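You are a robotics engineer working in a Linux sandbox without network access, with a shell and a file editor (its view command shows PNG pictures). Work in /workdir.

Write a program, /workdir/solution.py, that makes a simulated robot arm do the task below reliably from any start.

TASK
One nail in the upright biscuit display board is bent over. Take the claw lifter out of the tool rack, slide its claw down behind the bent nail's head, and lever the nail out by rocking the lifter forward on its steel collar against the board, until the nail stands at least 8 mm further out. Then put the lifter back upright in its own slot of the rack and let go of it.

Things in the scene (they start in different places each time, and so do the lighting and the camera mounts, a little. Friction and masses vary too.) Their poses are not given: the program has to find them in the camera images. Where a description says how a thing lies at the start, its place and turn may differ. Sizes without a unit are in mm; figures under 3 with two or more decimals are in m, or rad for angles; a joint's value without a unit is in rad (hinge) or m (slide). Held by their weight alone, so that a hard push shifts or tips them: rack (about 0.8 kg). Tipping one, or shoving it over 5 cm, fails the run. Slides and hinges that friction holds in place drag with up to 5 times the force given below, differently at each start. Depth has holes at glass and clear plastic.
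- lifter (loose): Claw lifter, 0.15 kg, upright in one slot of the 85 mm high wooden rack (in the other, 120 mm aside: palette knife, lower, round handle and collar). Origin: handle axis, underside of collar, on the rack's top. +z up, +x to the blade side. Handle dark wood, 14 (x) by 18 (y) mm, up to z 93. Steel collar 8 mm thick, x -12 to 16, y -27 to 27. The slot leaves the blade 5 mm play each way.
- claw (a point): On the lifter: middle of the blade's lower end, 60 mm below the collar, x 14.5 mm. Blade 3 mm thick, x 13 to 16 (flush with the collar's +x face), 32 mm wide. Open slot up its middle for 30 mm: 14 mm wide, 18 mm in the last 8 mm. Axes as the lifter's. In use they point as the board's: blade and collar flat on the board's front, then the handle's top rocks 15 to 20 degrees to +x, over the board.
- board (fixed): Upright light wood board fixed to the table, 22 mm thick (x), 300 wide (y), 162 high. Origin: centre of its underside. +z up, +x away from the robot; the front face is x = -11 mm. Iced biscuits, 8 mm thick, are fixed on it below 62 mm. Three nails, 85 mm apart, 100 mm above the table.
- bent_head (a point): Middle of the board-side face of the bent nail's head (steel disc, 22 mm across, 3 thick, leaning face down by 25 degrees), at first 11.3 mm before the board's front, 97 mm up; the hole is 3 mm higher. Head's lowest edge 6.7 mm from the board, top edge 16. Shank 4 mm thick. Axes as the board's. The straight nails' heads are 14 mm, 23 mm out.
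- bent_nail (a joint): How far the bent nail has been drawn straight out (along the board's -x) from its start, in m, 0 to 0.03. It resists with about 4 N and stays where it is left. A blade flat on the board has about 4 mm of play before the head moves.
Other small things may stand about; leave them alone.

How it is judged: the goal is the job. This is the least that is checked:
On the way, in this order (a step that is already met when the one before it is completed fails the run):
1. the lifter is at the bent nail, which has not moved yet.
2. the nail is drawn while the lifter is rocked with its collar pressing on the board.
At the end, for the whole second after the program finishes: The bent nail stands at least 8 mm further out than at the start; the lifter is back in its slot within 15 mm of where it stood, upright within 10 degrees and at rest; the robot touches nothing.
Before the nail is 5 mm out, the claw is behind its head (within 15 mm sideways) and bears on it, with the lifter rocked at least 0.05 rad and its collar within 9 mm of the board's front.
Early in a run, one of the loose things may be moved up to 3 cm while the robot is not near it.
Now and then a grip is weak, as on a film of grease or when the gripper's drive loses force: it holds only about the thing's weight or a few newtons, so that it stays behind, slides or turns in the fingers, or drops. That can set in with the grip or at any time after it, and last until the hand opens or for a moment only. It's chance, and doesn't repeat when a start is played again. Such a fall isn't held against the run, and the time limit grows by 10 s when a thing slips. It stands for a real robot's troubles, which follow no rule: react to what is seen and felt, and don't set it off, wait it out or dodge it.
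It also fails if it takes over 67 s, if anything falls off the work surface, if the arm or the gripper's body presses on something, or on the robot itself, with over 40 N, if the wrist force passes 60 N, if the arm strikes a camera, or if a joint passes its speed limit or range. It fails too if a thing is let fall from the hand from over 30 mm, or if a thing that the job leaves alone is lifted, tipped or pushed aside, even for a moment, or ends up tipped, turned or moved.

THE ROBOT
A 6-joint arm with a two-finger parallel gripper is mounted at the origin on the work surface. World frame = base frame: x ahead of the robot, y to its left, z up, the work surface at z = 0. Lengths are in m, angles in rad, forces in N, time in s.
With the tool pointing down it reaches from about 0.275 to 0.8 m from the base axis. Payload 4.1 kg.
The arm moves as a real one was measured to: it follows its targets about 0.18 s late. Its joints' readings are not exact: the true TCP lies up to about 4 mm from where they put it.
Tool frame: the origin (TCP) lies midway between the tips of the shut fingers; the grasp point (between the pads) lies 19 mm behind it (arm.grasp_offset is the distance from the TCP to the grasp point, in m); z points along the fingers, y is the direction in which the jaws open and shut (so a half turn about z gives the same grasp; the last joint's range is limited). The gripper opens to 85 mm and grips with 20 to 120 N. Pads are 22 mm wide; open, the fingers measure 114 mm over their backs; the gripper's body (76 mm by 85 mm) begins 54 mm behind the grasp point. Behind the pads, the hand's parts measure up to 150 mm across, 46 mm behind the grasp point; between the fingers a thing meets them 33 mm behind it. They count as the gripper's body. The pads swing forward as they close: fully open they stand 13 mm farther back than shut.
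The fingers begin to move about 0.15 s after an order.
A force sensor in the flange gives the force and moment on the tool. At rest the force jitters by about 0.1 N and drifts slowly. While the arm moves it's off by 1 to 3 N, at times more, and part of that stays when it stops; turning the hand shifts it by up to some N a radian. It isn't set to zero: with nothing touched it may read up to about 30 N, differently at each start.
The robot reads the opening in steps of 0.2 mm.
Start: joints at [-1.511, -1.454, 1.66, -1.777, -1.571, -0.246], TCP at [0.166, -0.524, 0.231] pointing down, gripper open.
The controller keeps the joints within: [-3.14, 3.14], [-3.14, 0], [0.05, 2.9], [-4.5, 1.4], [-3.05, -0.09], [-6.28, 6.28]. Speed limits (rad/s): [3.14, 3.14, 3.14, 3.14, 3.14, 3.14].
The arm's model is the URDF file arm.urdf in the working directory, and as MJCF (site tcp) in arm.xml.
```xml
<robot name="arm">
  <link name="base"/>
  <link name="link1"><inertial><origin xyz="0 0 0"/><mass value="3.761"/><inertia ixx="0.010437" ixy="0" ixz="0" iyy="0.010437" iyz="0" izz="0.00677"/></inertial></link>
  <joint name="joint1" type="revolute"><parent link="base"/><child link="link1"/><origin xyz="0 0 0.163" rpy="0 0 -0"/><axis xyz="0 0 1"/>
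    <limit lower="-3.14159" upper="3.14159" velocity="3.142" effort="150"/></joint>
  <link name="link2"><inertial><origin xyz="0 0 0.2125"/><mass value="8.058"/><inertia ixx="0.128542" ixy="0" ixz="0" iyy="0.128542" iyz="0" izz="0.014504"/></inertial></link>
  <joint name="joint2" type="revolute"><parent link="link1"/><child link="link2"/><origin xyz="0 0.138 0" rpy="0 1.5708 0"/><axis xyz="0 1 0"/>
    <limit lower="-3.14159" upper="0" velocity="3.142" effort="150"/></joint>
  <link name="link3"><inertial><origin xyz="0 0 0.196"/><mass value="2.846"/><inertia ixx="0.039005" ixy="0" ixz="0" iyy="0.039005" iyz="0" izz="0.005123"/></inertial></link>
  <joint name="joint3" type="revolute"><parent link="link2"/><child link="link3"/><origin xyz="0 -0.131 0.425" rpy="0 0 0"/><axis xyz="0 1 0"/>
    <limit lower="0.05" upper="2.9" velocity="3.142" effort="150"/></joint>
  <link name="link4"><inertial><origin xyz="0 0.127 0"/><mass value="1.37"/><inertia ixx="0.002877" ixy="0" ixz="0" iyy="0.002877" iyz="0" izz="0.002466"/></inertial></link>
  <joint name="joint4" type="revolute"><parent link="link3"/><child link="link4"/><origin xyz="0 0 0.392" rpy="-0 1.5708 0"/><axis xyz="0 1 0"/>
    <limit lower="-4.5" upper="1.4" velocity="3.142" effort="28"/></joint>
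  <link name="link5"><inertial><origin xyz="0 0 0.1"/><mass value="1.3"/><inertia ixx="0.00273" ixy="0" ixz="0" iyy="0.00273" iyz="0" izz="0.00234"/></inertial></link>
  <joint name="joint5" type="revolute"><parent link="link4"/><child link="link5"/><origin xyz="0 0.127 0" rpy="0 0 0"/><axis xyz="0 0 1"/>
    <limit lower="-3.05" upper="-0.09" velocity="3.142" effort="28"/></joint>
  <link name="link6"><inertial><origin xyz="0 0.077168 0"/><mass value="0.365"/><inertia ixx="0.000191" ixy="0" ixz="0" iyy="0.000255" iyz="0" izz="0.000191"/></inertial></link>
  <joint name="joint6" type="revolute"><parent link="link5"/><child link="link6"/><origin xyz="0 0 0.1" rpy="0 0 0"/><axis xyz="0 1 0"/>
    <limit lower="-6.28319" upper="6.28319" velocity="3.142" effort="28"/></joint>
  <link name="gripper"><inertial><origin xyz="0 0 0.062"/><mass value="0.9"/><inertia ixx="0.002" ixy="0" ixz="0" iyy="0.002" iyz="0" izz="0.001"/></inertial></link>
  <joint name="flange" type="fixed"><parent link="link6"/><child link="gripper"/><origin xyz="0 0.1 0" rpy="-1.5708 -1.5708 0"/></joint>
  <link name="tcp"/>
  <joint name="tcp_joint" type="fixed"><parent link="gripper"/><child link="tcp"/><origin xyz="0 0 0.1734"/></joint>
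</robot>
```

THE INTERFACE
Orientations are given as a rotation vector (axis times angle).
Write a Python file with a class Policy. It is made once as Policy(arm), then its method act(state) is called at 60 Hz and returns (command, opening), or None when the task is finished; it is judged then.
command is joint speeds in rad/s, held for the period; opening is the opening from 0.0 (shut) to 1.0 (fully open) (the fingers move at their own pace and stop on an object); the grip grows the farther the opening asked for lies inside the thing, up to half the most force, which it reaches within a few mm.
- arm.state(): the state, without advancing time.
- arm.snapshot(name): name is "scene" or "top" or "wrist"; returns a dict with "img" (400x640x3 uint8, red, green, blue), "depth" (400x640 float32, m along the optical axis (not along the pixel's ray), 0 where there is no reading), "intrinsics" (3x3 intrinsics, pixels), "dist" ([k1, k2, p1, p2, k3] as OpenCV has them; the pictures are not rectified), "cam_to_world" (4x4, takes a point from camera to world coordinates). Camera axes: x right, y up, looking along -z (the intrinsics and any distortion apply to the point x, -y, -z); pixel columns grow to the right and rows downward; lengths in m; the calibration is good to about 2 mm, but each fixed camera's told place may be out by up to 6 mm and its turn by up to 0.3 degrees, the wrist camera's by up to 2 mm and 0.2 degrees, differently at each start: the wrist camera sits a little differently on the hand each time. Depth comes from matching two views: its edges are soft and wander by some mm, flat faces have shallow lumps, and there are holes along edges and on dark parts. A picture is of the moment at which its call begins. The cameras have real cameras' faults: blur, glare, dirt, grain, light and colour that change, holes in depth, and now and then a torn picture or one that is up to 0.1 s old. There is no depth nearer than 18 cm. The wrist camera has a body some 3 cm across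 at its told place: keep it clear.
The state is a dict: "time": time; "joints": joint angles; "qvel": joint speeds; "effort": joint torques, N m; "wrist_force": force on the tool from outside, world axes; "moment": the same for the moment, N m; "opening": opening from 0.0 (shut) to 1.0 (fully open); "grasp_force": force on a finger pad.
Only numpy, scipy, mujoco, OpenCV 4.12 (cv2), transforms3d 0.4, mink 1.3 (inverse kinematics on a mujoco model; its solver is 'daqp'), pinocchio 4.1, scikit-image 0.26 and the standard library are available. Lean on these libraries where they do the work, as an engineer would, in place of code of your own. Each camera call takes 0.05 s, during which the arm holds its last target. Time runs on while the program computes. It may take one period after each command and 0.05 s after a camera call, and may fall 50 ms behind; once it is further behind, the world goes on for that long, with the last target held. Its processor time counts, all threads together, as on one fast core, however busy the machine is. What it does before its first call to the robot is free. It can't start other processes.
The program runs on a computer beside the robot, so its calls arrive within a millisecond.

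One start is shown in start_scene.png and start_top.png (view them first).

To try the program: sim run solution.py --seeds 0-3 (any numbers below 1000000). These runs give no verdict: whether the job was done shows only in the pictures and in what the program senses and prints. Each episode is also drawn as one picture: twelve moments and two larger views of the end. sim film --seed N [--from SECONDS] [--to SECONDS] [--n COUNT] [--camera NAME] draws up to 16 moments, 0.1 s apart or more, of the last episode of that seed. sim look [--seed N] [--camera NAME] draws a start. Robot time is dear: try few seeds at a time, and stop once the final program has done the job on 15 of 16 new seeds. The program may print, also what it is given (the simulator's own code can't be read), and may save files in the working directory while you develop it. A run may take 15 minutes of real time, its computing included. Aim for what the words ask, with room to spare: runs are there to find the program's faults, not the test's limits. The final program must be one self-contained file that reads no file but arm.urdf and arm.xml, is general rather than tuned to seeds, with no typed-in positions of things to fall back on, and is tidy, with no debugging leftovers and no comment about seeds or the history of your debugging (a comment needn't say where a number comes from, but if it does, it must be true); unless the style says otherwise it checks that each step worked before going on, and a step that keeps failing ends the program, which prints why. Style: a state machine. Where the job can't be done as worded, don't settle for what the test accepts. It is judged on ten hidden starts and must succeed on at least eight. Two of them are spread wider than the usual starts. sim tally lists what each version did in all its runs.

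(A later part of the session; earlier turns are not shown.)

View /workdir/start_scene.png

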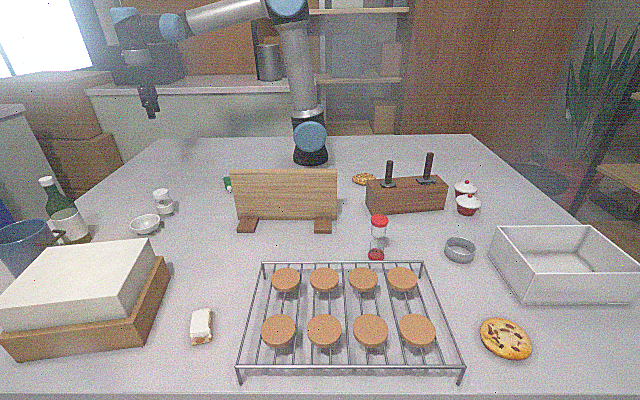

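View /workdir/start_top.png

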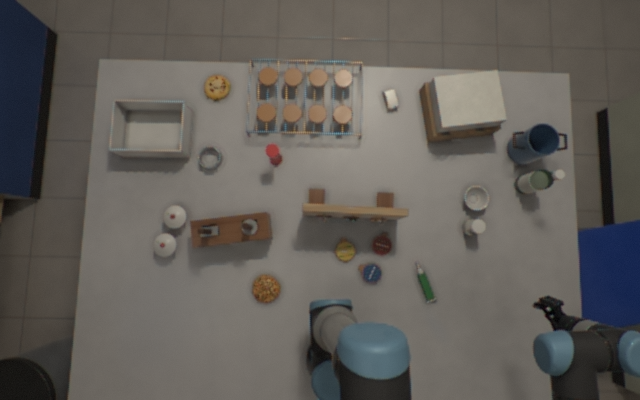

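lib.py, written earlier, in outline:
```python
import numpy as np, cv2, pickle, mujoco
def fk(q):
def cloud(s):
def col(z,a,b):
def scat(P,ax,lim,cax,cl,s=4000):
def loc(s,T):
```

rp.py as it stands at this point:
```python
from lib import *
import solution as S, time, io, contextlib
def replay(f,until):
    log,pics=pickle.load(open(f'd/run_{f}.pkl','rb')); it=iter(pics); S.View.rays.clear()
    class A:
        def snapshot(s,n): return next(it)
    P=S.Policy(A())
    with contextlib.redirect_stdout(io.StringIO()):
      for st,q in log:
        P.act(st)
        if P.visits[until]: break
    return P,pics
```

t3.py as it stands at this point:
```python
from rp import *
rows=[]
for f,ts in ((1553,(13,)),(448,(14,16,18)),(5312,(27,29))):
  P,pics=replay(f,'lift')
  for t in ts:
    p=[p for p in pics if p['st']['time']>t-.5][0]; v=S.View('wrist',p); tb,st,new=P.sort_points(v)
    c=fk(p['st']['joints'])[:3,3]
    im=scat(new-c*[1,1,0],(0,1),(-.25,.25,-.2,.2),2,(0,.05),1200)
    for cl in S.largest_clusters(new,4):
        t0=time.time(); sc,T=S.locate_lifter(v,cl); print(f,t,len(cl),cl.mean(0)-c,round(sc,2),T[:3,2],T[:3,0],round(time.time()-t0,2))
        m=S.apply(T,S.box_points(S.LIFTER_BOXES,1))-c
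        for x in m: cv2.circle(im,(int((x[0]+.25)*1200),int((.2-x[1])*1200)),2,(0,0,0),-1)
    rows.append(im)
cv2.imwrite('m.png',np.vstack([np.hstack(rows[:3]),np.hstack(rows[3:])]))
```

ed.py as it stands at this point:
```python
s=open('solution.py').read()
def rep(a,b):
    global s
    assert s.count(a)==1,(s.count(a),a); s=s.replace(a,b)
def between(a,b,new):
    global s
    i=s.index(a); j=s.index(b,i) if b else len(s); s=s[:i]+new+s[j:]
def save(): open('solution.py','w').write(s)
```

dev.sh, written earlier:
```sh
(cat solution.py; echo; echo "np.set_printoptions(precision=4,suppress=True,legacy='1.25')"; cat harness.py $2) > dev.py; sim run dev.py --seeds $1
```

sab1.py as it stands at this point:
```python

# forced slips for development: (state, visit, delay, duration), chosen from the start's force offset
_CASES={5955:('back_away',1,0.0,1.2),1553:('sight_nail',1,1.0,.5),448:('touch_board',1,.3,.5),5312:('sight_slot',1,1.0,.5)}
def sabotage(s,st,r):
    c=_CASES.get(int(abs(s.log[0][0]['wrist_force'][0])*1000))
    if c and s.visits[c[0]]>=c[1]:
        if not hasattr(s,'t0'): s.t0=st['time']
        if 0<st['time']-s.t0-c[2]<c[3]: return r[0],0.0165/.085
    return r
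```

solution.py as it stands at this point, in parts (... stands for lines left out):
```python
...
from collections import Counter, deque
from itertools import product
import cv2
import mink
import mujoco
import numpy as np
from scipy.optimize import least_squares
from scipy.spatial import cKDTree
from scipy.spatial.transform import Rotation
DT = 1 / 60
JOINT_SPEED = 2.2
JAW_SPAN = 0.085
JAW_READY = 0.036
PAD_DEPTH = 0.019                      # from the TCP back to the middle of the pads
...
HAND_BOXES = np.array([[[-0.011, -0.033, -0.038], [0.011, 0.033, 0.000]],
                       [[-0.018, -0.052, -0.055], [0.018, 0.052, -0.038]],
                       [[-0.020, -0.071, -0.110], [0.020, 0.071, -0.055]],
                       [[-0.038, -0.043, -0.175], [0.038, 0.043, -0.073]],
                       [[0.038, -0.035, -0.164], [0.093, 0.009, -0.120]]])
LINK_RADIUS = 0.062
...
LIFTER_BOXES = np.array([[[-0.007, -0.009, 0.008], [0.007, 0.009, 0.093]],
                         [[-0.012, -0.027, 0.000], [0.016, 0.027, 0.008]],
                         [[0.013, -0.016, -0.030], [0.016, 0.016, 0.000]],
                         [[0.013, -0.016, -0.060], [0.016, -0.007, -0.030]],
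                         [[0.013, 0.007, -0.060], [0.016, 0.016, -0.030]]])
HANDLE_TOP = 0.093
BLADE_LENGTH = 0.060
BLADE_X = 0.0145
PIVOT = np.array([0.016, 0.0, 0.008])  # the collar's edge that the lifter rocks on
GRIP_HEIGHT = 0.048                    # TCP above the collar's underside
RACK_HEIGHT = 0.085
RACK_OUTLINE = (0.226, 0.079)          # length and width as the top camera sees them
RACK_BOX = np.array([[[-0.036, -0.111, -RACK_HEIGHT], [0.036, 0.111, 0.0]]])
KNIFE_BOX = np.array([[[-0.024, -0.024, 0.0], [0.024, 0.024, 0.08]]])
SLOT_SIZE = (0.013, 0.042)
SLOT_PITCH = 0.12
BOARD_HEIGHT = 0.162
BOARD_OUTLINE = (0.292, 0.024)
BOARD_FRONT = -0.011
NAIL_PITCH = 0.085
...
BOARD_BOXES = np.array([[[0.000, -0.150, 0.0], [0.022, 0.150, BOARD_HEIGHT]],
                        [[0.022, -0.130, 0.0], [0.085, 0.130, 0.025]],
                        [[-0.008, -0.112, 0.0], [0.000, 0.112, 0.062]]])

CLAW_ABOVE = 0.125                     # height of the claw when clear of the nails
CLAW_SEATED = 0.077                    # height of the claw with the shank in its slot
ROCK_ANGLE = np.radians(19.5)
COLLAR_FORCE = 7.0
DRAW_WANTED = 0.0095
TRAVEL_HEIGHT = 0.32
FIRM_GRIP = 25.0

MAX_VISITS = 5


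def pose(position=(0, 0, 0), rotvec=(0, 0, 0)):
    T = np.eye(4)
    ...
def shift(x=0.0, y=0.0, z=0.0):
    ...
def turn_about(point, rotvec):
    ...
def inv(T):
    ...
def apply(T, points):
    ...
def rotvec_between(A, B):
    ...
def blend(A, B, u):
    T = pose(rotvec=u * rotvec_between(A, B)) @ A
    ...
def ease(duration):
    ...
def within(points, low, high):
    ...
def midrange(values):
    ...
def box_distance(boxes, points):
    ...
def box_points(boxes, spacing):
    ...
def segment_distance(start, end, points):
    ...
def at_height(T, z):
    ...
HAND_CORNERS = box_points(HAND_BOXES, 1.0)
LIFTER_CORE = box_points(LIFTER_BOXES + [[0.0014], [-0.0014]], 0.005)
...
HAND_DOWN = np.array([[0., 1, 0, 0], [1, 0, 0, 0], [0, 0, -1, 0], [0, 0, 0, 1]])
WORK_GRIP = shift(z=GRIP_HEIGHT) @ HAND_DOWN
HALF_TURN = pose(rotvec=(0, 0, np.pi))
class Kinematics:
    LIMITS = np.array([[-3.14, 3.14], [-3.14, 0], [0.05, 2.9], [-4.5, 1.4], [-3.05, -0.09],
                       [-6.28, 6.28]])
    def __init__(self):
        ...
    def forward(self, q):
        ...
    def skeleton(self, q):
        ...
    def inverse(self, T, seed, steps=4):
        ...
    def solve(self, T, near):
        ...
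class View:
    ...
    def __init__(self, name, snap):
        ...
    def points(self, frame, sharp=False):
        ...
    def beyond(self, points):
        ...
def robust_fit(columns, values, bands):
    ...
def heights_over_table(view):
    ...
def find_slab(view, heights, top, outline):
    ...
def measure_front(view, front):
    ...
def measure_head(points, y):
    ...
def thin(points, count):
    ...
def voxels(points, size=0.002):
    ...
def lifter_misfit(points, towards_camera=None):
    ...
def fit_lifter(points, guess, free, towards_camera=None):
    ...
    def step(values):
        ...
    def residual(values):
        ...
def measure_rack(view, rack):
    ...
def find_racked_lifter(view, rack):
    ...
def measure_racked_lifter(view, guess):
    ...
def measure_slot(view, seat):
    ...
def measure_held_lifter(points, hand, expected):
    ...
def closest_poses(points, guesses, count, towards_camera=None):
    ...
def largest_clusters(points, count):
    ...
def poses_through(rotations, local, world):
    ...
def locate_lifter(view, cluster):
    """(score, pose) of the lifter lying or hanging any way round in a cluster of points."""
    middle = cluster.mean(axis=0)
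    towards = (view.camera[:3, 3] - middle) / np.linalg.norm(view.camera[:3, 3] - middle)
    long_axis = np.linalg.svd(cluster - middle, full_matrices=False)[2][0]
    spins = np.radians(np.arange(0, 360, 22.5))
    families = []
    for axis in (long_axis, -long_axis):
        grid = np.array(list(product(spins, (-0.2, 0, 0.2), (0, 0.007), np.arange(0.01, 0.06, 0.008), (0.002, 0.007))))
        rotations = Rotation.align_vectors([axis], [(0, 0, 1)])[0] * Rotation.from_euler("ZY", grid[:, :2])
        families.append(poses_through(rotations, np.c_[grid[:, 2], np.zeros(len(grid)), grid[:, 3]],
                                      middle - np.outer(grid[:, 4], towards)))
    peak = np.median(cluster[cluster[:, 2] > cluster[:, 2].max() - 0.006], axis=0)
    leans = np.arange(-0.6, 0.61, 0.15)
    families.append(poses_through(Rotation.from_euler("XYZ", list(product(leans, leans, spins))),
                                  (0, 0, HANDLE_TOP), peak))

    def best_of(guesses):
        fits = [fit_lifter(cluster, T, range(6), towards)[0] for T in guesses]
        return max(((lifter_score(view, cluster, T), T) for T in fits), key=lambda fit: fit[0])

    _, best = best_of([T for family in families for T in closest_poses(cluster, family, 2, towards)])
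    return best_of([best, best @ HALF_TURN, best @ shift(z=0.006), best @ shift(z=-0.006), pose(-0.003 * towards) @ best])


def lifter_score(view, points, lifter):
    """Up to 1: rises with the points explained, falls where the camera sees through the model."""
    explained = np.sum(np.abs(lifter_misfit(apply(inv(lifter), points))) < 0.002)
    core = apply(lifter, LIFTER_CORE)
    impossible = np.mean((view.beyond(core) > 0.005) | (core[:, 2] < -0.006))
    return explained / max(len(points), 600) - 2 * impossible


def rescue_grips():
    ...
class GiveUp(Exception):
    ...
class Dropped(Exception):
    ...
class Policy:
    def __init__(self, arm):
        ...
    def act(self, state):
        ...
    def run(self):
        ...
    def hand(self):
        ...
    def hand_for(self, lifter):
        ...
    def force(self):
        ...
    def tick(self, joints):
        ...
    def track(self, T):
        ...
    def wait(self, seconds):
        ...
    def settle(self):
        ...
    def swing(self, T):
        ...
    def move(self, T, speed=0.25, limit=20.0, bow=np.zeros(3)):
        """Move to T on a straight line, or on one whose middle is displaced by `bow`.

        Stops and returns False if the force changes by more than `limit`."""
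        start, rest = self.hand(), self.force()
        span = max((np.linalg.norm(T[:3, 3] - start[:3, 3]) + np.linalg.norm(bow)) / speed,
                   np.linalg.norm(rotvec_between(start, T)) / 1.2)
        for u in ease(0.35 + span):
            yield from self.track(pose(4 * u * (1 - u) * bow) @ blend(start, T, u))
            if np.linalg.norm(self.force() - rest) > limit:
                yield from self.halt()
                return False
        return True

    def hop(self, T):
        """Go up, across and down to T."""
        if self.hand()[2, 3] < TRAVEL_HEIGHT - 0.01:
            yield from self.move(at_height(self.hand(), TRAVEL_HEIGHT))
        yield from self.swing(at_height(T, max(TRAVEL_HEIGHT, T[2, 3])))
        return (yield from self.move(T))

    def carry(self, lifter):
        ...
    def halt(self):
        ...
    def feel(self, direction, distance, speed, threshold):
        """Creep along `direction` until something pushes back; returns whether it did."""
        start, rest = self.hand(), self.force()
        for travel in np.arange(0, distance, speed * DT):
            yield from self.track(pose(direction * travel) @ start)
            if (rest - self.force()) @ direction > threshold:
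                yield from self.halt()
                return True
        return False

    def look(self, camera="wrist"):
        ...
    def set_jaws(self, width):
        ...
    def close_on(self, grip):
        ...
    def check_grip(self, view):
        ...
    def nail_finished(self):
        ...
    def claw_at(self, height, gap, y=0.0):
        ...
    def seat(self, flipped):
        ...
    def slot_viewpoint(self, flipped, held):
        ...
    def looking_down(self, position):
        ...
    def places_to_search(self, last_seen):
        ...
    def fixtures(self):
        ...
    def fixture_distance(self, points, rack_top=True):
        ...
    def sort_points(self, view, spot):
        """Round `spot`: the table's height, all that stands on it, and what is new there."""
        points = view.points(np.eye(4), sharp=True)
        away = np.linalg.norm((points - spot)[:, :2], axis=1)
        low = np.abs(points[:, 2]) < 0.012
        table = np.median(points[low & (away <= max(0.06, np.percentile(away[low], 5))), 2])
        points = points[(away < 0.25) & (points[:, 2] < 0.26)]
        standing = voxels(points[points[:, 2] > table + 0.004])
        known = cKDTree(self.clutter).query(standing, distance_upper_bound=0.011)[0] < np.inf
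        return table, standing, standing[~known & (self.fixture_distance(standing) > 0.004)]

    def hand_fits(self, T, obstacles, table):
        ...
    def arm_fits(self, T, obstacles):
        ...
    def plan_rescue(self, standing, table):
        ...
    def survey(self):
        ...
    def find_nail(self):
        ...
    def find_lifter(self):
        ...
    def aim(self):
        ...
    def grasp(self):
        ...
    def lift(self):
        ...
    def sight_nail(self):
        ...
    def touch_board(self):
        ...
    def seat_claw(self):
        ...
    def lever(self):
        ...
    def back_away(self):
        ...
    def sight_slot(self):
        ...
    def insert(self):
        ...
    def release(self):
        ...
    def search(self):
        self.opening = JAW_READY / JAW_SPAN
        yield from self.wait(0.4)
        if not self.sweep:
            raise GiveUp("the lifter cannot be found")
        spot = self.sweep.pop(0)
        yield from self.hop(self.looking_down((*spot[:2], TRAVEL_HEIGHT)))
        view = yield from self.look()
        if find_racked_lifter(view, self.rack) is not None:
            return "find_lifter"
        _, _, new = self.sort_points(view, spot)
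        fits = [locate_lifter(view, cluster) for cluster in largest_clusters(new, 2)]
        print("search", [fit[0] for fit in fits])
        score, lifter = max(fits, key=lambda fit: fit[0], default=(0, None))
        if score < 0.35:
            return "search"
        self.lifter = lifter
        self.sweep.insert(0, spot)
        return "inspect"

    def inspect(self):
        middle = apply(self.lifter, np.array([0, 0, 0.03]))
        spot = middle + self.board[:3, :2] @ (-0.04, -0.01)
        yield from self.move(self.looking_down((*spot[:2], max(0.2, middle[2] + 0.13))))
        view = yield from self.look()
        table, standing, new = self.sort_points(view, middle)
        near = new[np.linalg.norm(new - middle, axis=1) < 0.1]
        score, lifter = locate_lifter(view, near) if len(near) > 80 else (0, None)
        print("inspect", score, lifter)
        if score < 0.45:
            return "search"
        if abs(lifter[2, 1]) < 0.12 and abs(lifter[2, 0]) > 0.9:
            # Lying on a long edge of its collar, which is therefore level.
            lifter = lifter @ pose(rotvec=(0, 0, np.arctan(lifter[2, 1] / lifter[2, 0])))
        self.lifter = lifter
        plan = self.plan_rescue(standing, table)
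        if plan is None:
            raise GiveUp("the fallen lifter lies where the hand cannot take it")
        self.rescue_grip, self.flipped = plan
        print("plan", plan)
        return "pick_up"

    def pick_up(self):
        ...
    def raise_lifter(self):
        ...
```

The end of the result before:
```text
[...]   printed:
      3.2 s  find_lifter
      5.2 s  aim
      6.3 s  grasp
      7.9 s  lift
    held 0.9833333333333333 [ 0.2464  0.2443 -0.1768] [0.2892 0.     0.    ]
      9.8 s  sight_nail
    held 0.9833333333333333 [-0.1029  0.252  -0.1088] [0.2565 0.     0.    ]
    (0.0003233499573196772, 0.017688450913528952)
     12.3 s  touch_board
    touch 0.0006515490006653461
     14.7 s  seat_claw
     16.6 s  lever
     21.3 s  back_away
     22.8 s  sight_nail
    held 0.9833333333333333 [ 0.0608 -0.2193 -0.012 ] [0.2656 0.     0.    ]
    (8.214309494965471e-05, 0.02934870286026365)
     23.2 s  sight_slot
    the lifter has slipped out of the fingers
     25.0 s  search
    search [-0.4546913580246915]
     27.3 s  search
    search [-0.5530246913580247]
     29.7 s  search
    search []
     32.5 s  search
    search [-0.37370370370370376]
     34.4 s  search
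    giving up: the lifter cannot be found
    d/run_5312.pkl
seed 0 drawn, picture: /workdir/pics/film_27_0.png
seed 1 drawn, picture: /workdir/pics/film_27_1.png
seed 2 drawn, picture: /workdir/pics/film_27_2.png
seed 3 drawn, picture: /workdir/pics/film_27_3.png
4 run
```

```bash
cd /workdir; python3 -c "
from lib import *
rows=[]
for f,ts in ((5312,(27,29.5)),(5955,(39.5,)),(448,(29,))):
  log,pics=pickle.load(open(f'd/run_{f}.pkl','rb'))
  for t in ts:
    p=[p for p in pics if p['st']['time']>t-.5][0]; print(f,p['st']['time'])
    rows.append(np.hstack([p['img'][...,::-1],col(cloud(p)[...,2],-.005,.06 if f==5312 else .2)]))
cv2.imwrite('m.png',np.vstack(rows))"; sim film --seed 0 --from 21 --to 22.5 --n 8 --camera wrist;  sim film --seed 2 --from 19 --to 36 --n 12
```

View /workdir/m.png

View /workdir/pics/part_2_0.png

View /workdir/pics/part_3_2.png

```text
5312 27.2667
5312 29.6583
5955 40.325
448 29.3917
picture: /workdir/pics/part_2_0.png
picture: /workdir/pics/part_3_2.png
```

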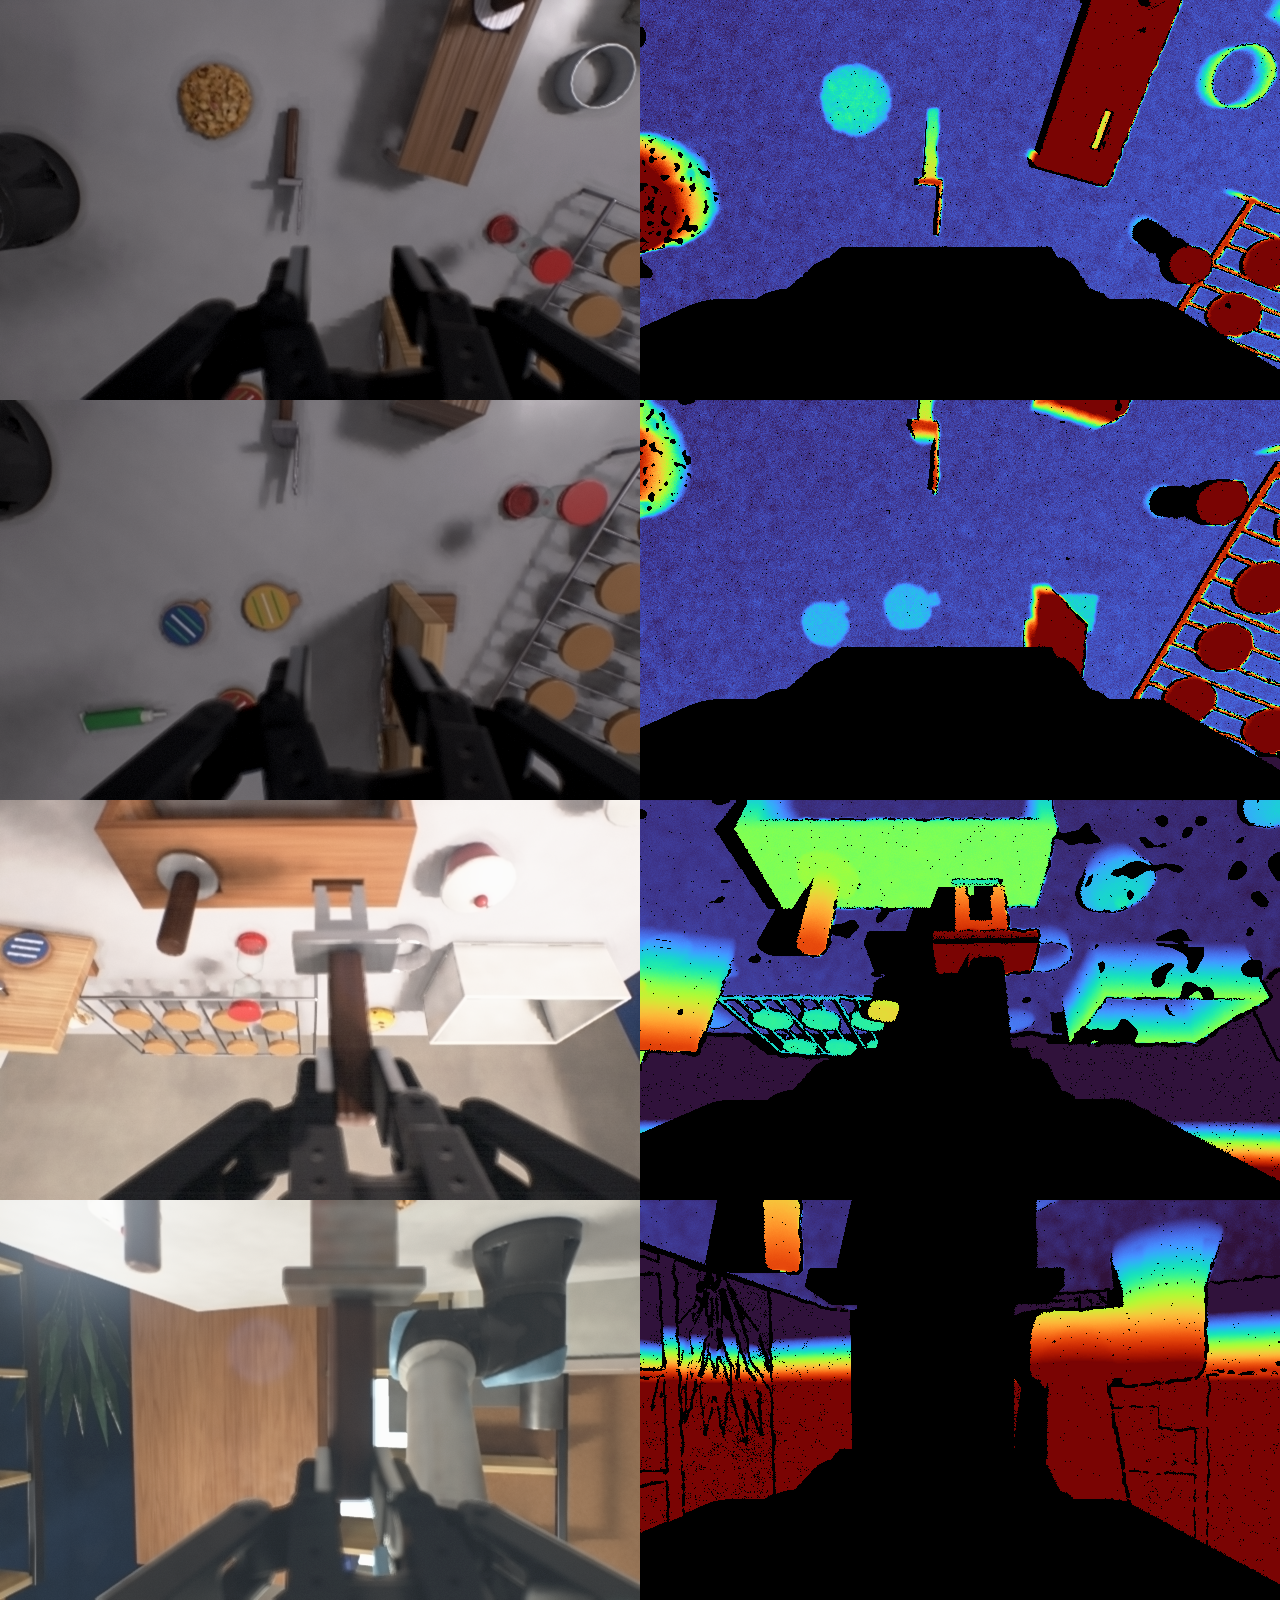

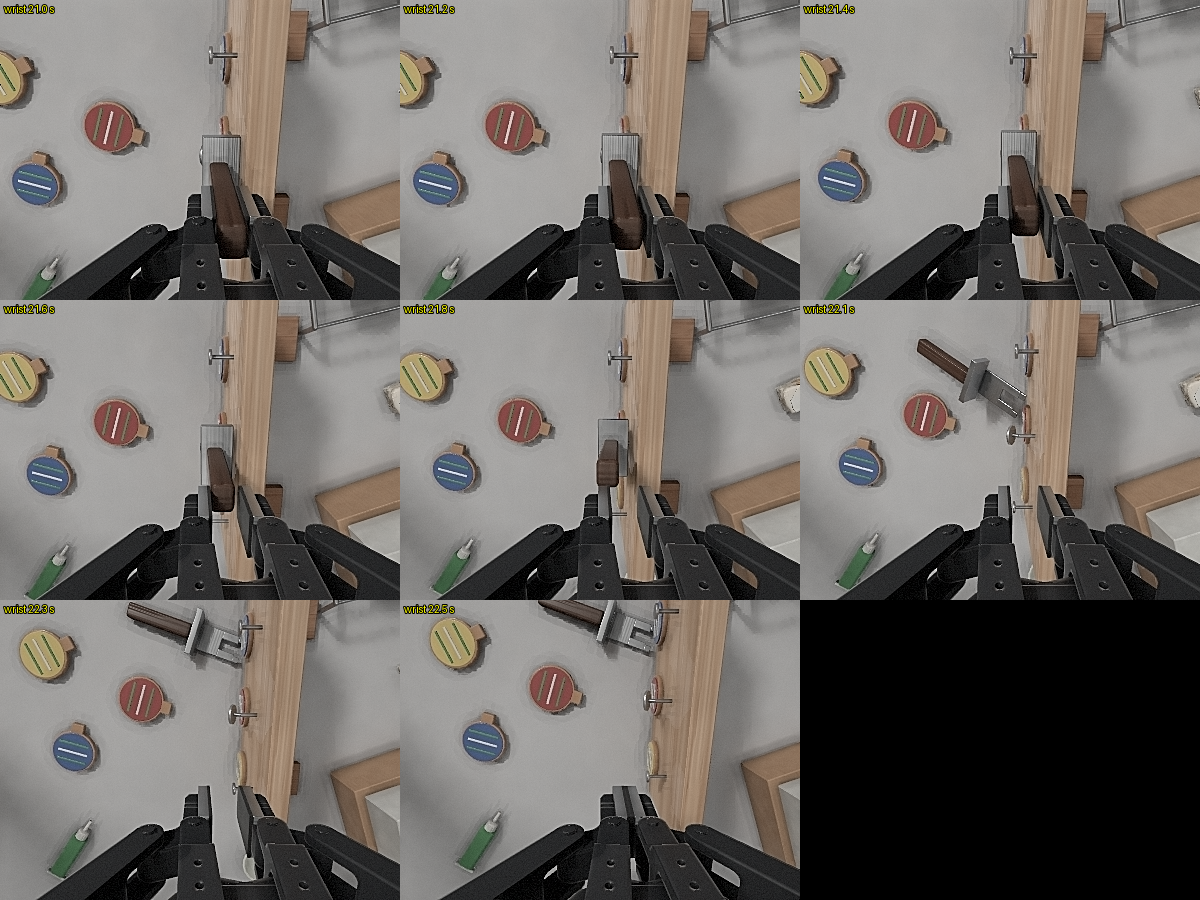

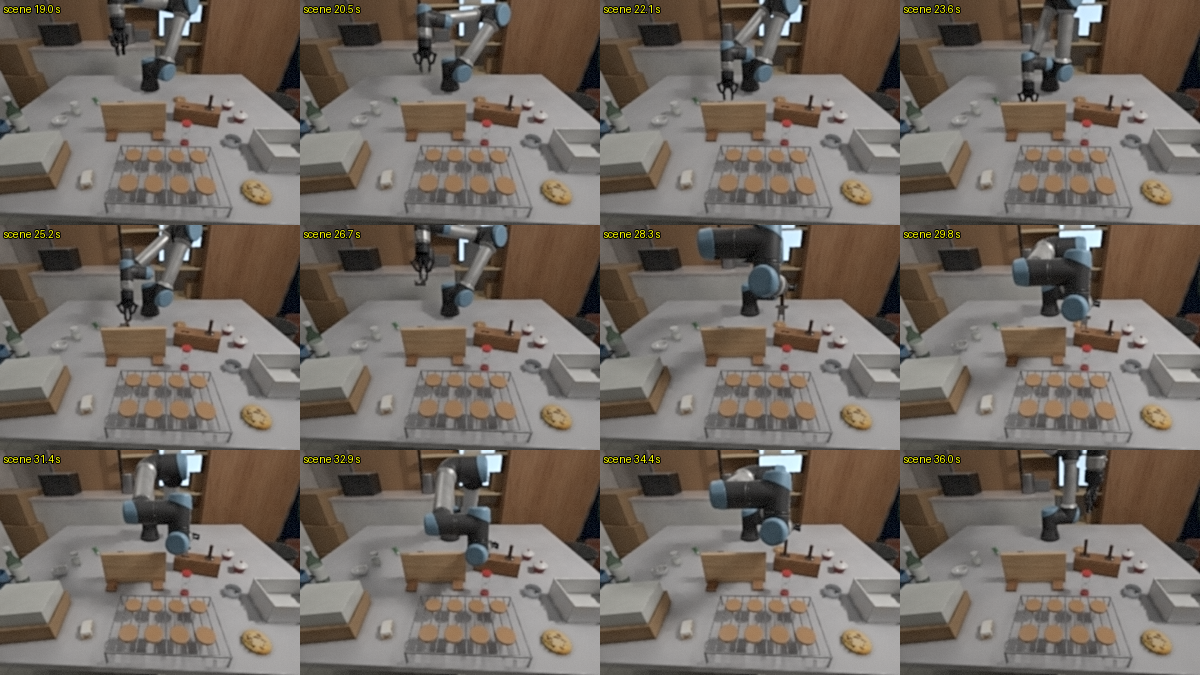

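```bash
cd /workdir; cat > t3.py <<'E'
from rp import *
rows=[]
for f,ts in ((5312,(27,29.5,34)),(1553,(13,)),(448,(14,)),(5955,(24,))):
  P,pics=replay(f,'lift')
  for t in ts:
    p=[p for p in pics if p['st']['time']>t-.5][0]; v=S.View('wrist',p); c=fk(p['st']['joints'])[:3,3]; tb,st,new=P.sort_points(v,c)
    im=scat(new-c*[1,1,0],(0,1),(-.15,.15,-.15,.15),2,(0,.06),2000)
    for cl in S.largest_clusters(new,2):
        t0=time.time(); sc,T=S.locate_lifter(v,cl); print(f,t,len(cl),cl.mean(0)-c,round(sc,2),T[:3,2],T[:3,0],round(time.time()-t0,2))
        m=S.apply(T,S.box_points(S.LIFTER_BOXES,1))-c
        for x in m: cv2.circle(im,(int((x[0]+.15)*2000),int((.15-x[1])*2000)),2,(0,0,0),-1)
    rows.append(im)
cv2.imwrite('m.png',np.vstack([np.hstack(rows[:3]),np.hstack(rows[3:])]))
E
python3 t3.py
```

View /workdir/m.png

```text
5312 27 386 [-0.0482 -0.0109 -0.2917] -0.45 [-0.3624  0.9065 -0.2166] [0.0059 0.2346 0.9721] 0.56
5312 29.5 323 [-0.1002  0.1098 -0.2782] -0.55 [ 0.3829 -0.923   0.038 ] [ 0.1011  0.001  -0.9949] 0.57
5312 34 433 [-0.0479 -0.0127 -0.2913] -0.37 [-0.4114  0.8831 -0.2256] [-0.2265  0.1407  0.9638] 0.57
1553 13 491 [-0.0515 -0.0428 -0.299 ] 0.66 [-0.8157 -0.5783 -0.0141] [ 0.0133  0.0056 -0.9999] 0.51
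448 14 935 [-0.0574  0.0188 -0.2979] 0.76 [-0.9939  0.0814 -0.074 ] [-0.0717  0.0303  0.997 ] 0.62
5955 24 1081 [ 0.0676  0.1282 -0.2992] 0.81 [-0.8465  0.5216 -0.1068] [ 0.0842 -0.0669 -0.9942] 0.51
```

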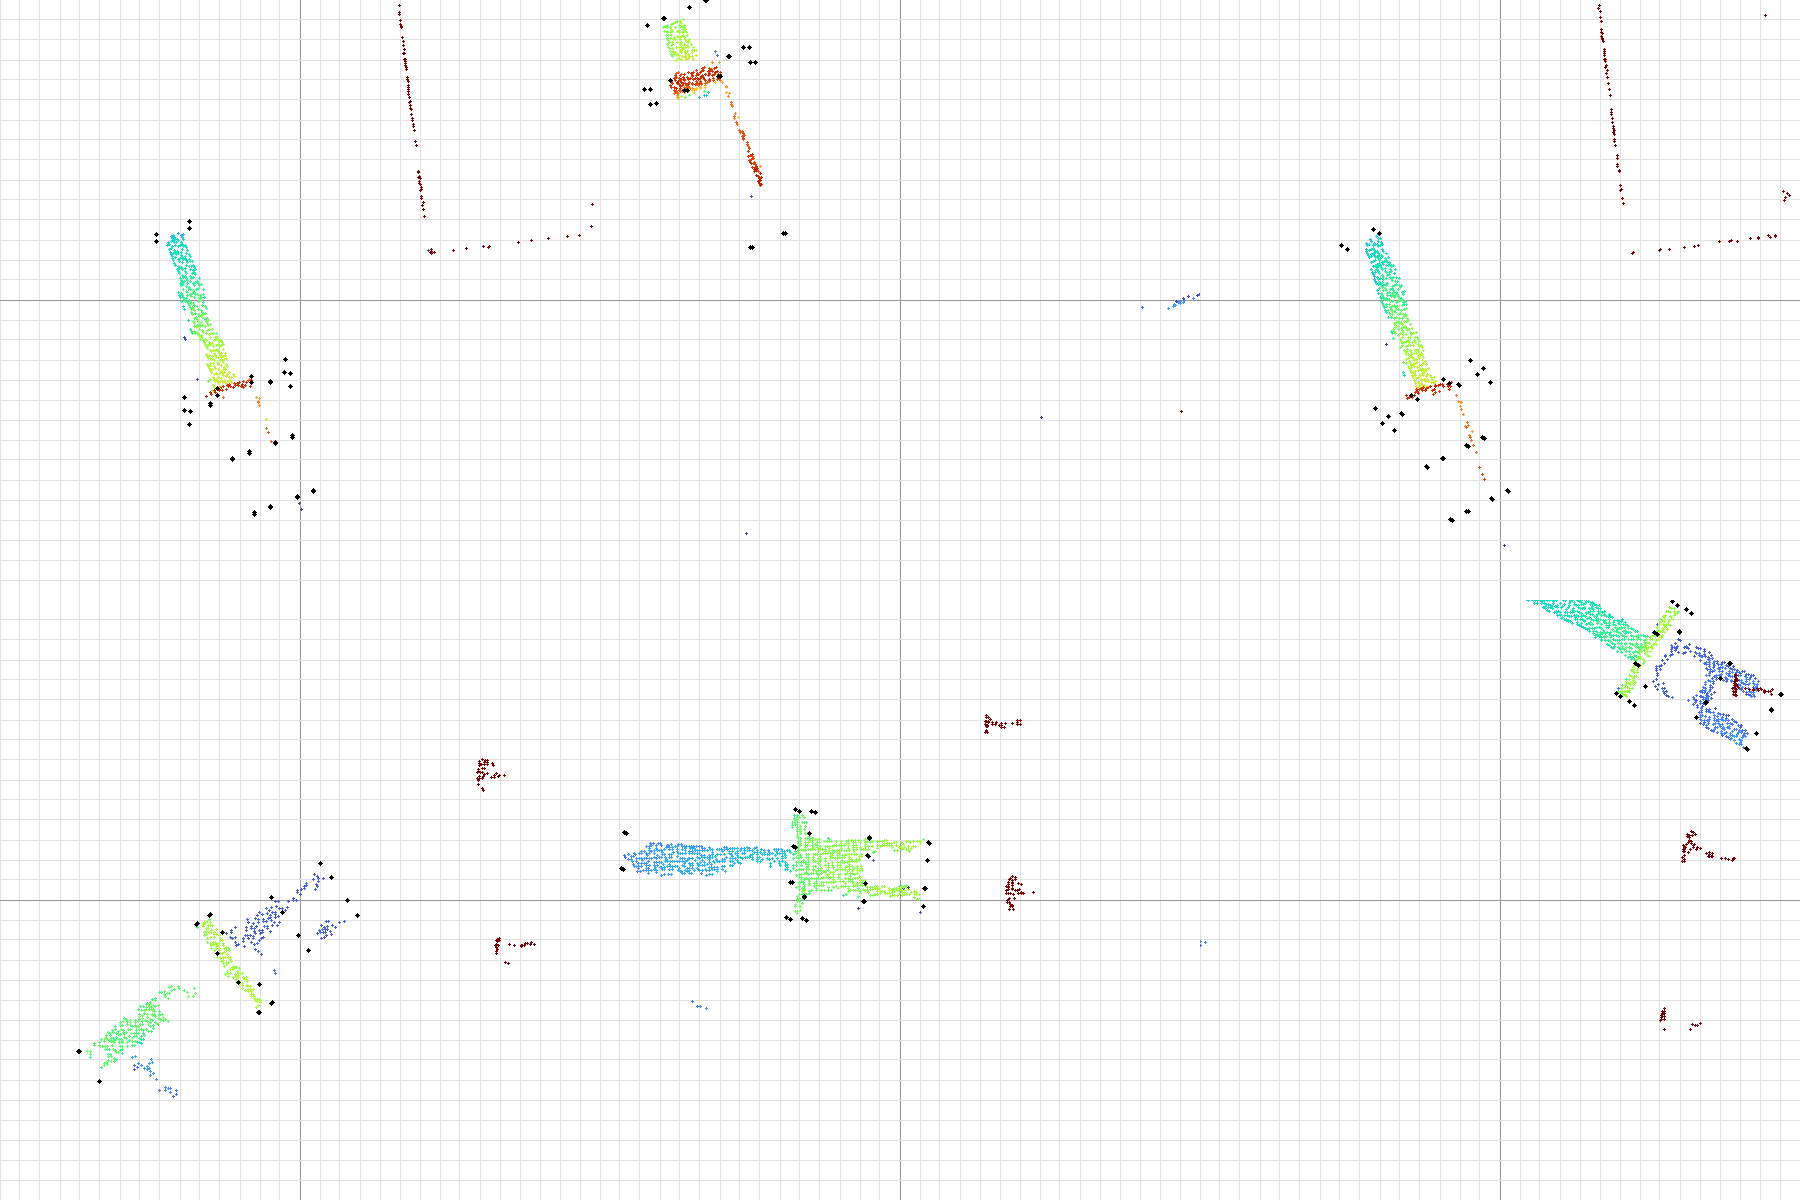

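```bash
cd /workdir; python3 - <<'E'
from ed import *
between("    _, best = best_of(","def lifter_score",'''    def shortlist(family):
        guesses = closest_poses(cluster, family, 40, towards)
        return sorted(guesses, key=lambda T: -lifter_score(view, cluster, T))[:2]

    _, best = best_of([T for family in families for T in shortlist(family)])
    _, best = best_of([best @ pose(rotvec=(0, 0, k * np.pi / 2)) for k in range(4)])
    return best_of([best, best @ shift(z=0.006), best @ shift(z=-0.006), pose(-0.003 * towards) @ best])


''')
rep("max(len(points), 600)","max(len(points), 500)")
rep("cKDTree(self.clutter).query(standing, dist","cKDTree(self.clutter * (1, 1, 1.5)).query(standing * (1, 1, 1.5), dist")
rep("yield from self.move(at_height(self.hand(), TRAVEL_HEIGHT))","yield from self.move(at_height(self.hand(), TRAVEL_HEIGHT), speed=0.35)")
rep("return (yield from self.move(T))","return (yield from self.move(T, speed=0.35))")
rep('''        start, rest = self.hand(), self.force()
        span =''','''        start, rest = self.hand(), self.force()
        if np.abs(start - T).max() < 3e-4:
            return True
        span =''')
rep("TRAVEL_HEIGHT = 0.32","TRAVEL_HEIGHT = 0.31")
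save()
E
python3 t3.py; cat > sab1.py <<'E'

# forced slips for development: (state, visit, delay, duration), chosen from the start's force offset
_CASES={5312:('sight_slot',1,1.0,.5),13422:('lift',1,0,1.2),2390:('sight_slot',1,2.6,.5),5643:('seat_claw',1,1.6,1.5)}
def sabotage(s,st,r):
    c=_CASES.get(int(abs(s.log[0][0]['wrist_force'][0])*1000))
    if c and s.visits[c[0]]>=c[1]:
        if not hasattr(s,'t0'): s.t0=st['time']
        if 0<st['time']-s.t0-c[2]<c[3]: return r[0],0.0165/.085
    return r
E
```

```text
5312 27 390 [-0.0483 -0.0106 -0.2918] -0.23 [-0.5729  0.7953 -0.1982] [-0.8192 -0.5475  0.171 ] 0.76
5312 29.5 326 [-0.1002  0.1098 -0.2784] 0.56 [-0.2974  0.9325 -0.2051] [0.9505 0.3095 0.0289] 0.64
5312 34 437 [-0.048  -0.0124 -0.2914] 0.65 [-0.3055  0.927  -0.2174] [ 0.9514  0.3063 -0.031 ] 0.67
1553 13 650 [-0.052  -0.0438 -0.298 ] 0.87 [-0.8273 -0.5616 -0.0124] [ 0.0087  0.0092 -0.9999] 0.59
448 14 970 [-0.0583  0.0187 -0.2982] 0.74 [-0.9967  0.0421 -0.0697] [-0.0704 -0.0154  0.9974] 0.68
5955 24 1091 [ 0.0672  0.1284 -0.2993] 0.82 [-0.8461  0.5218 -0.1088] [ 0.0925 -0.0573 -0.9941] 0.67
```

```bash
cd /workdir; python3 - <<'E'
from ed import *
rep('''    for axis in (long_axis, -long_axis):
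        grid = np.array(list(product(spins, (-0.2, 0, 0.2), (0, 0.007), np.arange(0.01, 0.06, 0.008), (0.002, 0.007))))
        rotations = Rotation.align_vectors([axis], [(0, 0, 1)])[0] * Rotation.from_euler("ZY", grid[:, :2])
        families.append(poses_through(rotations, np.c_[grid[:, 2], np.zeros(len(grid)), grid[:, 3]],
                                      middle - np.outer(grid[:, 4], towards)))
''','''    for axis, face in product((long_axis, -long_axis), spins[::4]):
        # Lying along the cluster, roughly with one of its four sides up.
        lying = Rotation.align_vectors([axis, (0, 0, 1)], [(0, 0, 1), (1, 0, 0)], weights=(np.inf, 1))[0]
        grid = np.array(list(product((-0.2, -0.1, 0, 0.1, 0.2), face + np.array([-0.4, 0, 0.4]), (0, 0.007),
                                     np.arange(0.01, 0.06, 0.006), (0.002, 0.007))))
        families.append(poses_through(lying * Rotation.from_euler("YZ", grid[:, :2]),
                                      np.c_[grid[:, 2], np.zeros(len(grid)), grid[:, 3]],
                                      middle - np.outer(grid[:, 4], towards)))
''')
between("    def shortlist","    _, best = best_of([best @ pose(rotvec",'''    _, best = best_of([max(closest_poses(cluster, family, 15, towards), key=lambda T: lifter_score(view, cluster, T))
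                       for family in families])
''')
save()
E
python3 t3.py
```

```text
5312 27 390 [-0.0483 -0.0106 -0.2918] 0.52 [-0.311   0.9259 -0.2145] [ 0.9493  0.3135 -0.0229] 0.84
5312 29.5 326 [-0.1002  0.1098 -0.2784] -0.19 [ 0.386  -0.9222  0.0235] [ 0.0831  0.0093 -0.9965] 0.82
5312 34 437 [-0.048  -0.0124 -0.2914] 0.65 [-0.3054  0.927  -0.2178] [ 0.9516  0.3057 -0.0332] 0.85
1553 13 650 [-0.052  -0.0438 -0.298 ] 0.84 [-0.8112 -0.5847 -0.0121] [ 0.0095  0.0075 -0.9999] 0.74
448 14 970 [-0.0583  0.0187 -0.2982] 0.75 [-0.9965  0.0442 -0.0711] [-0.072  -0.0185  0.9972] 0.93
5955 24 1091 [ 0.0672  0.1284 -0.2993] 0.81 [-0.8456  0.5226 -0.1085] [ 0.0932 -0.0556 -0.9941] 0.77
```

```bash
cd /workdir; python3 - <<'E'
from ed import *
between("        fits = [locate_lifter(view, cluster) for","    def inspect",'''        for cluster in largest_clusters(new, 3):
            score, lifter = locate_lifter(view, cluster)
            print("search", score)
            if score > 0.3:
                self.lifter = lifter
                self.sweep.insert(0, spot)
                return "inspect"
        return "search"

''')
save()
E
sh dev.sh 3-6 sab1.py | cut -c1-150 | grep -v -e '{-1' -e survey -e find_nail
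```

```text
seed 3: ran (51.01 s, 2.89 s of it while the program computed)
  peaks (forces smoothed over 0.04 s; joint_speed as a share of its limit): {'wrist_N': 9.8, 'joint_speed': 0.61}
  printed:
      3.2 s  find_lifter
      5.2 s  aim
      6.3 s  grasp
      7.9 s  lift
    held 0.9833333333333333 [ 0.2464  0.2443 -0.1768] [0.2892 0.     0.    ]
      9.8 s  sight_nail
    held 0.9833333333333333 [-0.1029  0.252  -0.1088] [0.2565 0.     0.    ]
    (0.0003233499573196772, 0.017688450913528952)
     12.3 s  touch_board
    touch 0.0006515490006653461
     14.7 s  seat_claw
     16.6 s  lever
     21.3 s  back_away
     22.8 s  sight_nail
    held 0.9833333333333333 [-0.3695 -0.0044 -0.0542] [0.1572 0.     0.    ]
    (-0.0005863741808103799, 0.029587173357655268)
     23.1 s  sight_slot
    the lifter has slipped out of the fingers
     24.9 s  search
    search 0.7292345679012345
     26.9 s  inspect
    inspect 0.9349683016349682 [[ 0.9388  0.0576 -0.3396  0.3299]
     [ 0.3441 -0.2033  0.9167  0.1509]
     [-0.0162 -0.9774 -0.2106  0.0278]
     [ 0.      0.      0.      1.    ]]
    plan (array([[ 0.    ,  1.    ,  0.    ,  0.    ],
           [ 0.5   ,  0.    ,  0.866 ,  0.0043],
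           [ 0.866 ,  0.    , -0.5   ,  0.0645],
           [ 0.    ,  0.    ,  0.    ,  1.    ]]), False)
     29.0 s  pick_up
    refit 0.9466666666666667 [-0.0005 -0.0017  0.0002]
     37.1 s  raise_lifter
     38.3 s  sight_slot
     42.5 s  insert
     45.4 s  release
     49.2 s  aim
    the nail stands 11.5 mm further out and the lifter is in its slot
    d/run_5312.pkl
seed 4: ran (37.15 s, 0.07 s of it while the program computed)
  peaks (forces smoothed over 0.04 s; joint_speed as a share of its limit): {'wrist_N': 10.24, 'joint_speed': 0.56}
  printed:
      2.9 s  find_lifter
      4.6 s  aim
      5.7 s  grasp
      7.3 s  lift
    held 0.7566666666666667 [  0.218   -0.1086 -65.4735] [-0.0938  0.      0.    ]
      8.5 s  insert
    the lifter has slipped out of the fingers
      8.8 s  search
     10.8 s  find_lifter
     11.9 s  aim
     13.0 s  grasp
     14.7 s  lift
    held 0.9633333333333334 [-0.2914 -0.1131 -0.2217] [-0.1058  0.      0.    ]
     16.5 s  sight_nail
    held 0.97 [-0.0319  0.5048 -0.0603] [0.3994 0.     0.    ]
    (0.00024290059254181845, 0.017980388035453838)
     18.0 s  touch_board
    touch 0.0006189050038573997
     20.4 s  seat_claw
     22.3 s  lever
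     27.1 s  back_away
     28.5 s  sight_nail
    held 0.98 [ 0.2821 -0.2378  0.0268] [-0.0061  0.      0.    ]
    (0.0008472575565566217, 0.029218188796455345)
     28.8 s  sight_slot
    held 0.9733333333333334 [-0.2797 -0.6094 -0.0049] [0.0637 0.     0.    ]
    slot 0.8624181
    seat [-0.0025  0.0015 -0.0003]
     31.0 s  insert
     33.9 s  release
     35.2 s  aim
    the nail stands 10.9 mm further out and the lifter is in its slot
    d/run_13422.pkl
seed 5: ran (51.38 s, 1.51 s of it while the program computed)
  peaks (forces smoothed over 0.04 s; joint_speed as a share of its limit): {'wrist_N': 9.67, 'joint_speed': 0.58}
  printed:
      3.0 s  find_lifter
      4.8 s  aim
      6.0 s  grasp
      7.6 s  lift
    held 0.9833333333333333 [-0.1229  0.286  -0.2317] [0.6016 0.     0.    ]
      9.4 s  sight_nail
    held 0.9866666666666667 [-0.3487  0.3513 -0.1254] [0.6222 0.     0.    ]
    (-0.0003897702425154914, 0.017841278777311148)
     11.8 s  touch_board
    touch -0.0001924794661592815
     14.1 s  seat_claw
     16.0 s  lever
     20.8 s  back_away
     22.2 s  sight_nail
    held 0.9866666666666667 [ 0.5511 -0.008   0.0244] [0.2139 0.     0.    ]
    (0.0009076282217113552, 0.03098563487383409)
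     22.6 s  sight_slot
    held 0.9833333333333333 [-0.046  -0.5946 -0.1119] [0.6073 0.     0.    ]
    slot 0.8058185
    seat [-0.0021  0.0007 -0.0004]
     25.7 s  insert
    the lifter has slipped out of the fingers
     25.9 s  search
    search 0.880813644103874
     28.0 s  inspect
    inspect 0.9046331502605267 [[ 0.0062  0.9787 -0.2054  0.3706]
     [ 0.1098 -0.2048 -0.9726  0.2718]
     [-0.9939 -0.0165 -0.1088  0.0148]
     [ 0.      0.      0.      1.    ]]
    plan (array([[-0.7071,  0.    ,  0.7071, -0.0014],
           [ 0.    ,  1.    , -0.    ,  0.    ],
           [-0.7071,  0.    , -0.7071,  0.0684],
           [ 0.    ,  0.    ,  0.    ,  1.    ]]), False)
     30.2 s  pick_up
    refit 0.9633333333333334 [-0.0009 -0.0004 -0.0022]
     37.3 s  raise_lifter
     38.5 s  sight_slot
    held 0.9933333333333333 [-1.7108 -0.8503 -0.396 ] [ 0.     -0.5737  0.    ]
    slot 0.48832136
     42.6 s  insert
     45.5 s  release
     49.6 s  aim
    the nail stands 13.2 mm further out and the lifter is in its slot
    d/run_2390.pkl
seed 6: ran (31.5 s)
  peaks (forces smoothed over 0.04 s; joint_speed as a share of its limit): {'wrist_N': 16.19, 'joint_speed': 0.58}
  printed:
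      3.1 s  find_lifter
      5.0 s  aim
      6.1 s  grasp
      7.7 s  lift
    held 0.9866666666666667 [-0.6358  0.2249 -0.3054] [0.4406 0.     0.    ]
      9.6 s  sight_nail
    held 0.9733333333333334 [ 0.4986  0.5452 -0.0542] [0.2351 0.     0.    ]
    (-0.0008579357121903607, 0.017543803921125922)
     11.8 s  touch_board
    touch 0.0008120801108159185
     14.2 s  seat_claw
     16.0 s  lever
     20.8 s  back_away
     22.2 s  sight_nail
    held 0.92 [-0.9936 -0.2976 -5.4175] [0.2411 0.     0.    ]
    (4.06283611316411e-05, 0.028383738493904298)
     22.6 s  sight_slot
    held 0.97 [ 0.3709 -0.3389 -0.0708] [0.3634 0.     0.    ]
    slot 0.8763157
    seat [-0.002   0.0015 -0.    ]
     25.5 s  insert
     28.4 s  release
     29.6 s  aim
    the nail stands 10.7 mm further out and the lifter is in its slot
    d/run_5643.pkl
seed 3 drawn, picture: /workdir/pics/film_31_3.png
seed 4 drawn, picture: /workdir/pics/film_31_4.png
seed 5 drawn, picture: /workdir/pics/film_31_5.png
seed 6 drawn, picture: /workdir/pics/film_31_6.png
4 run
```

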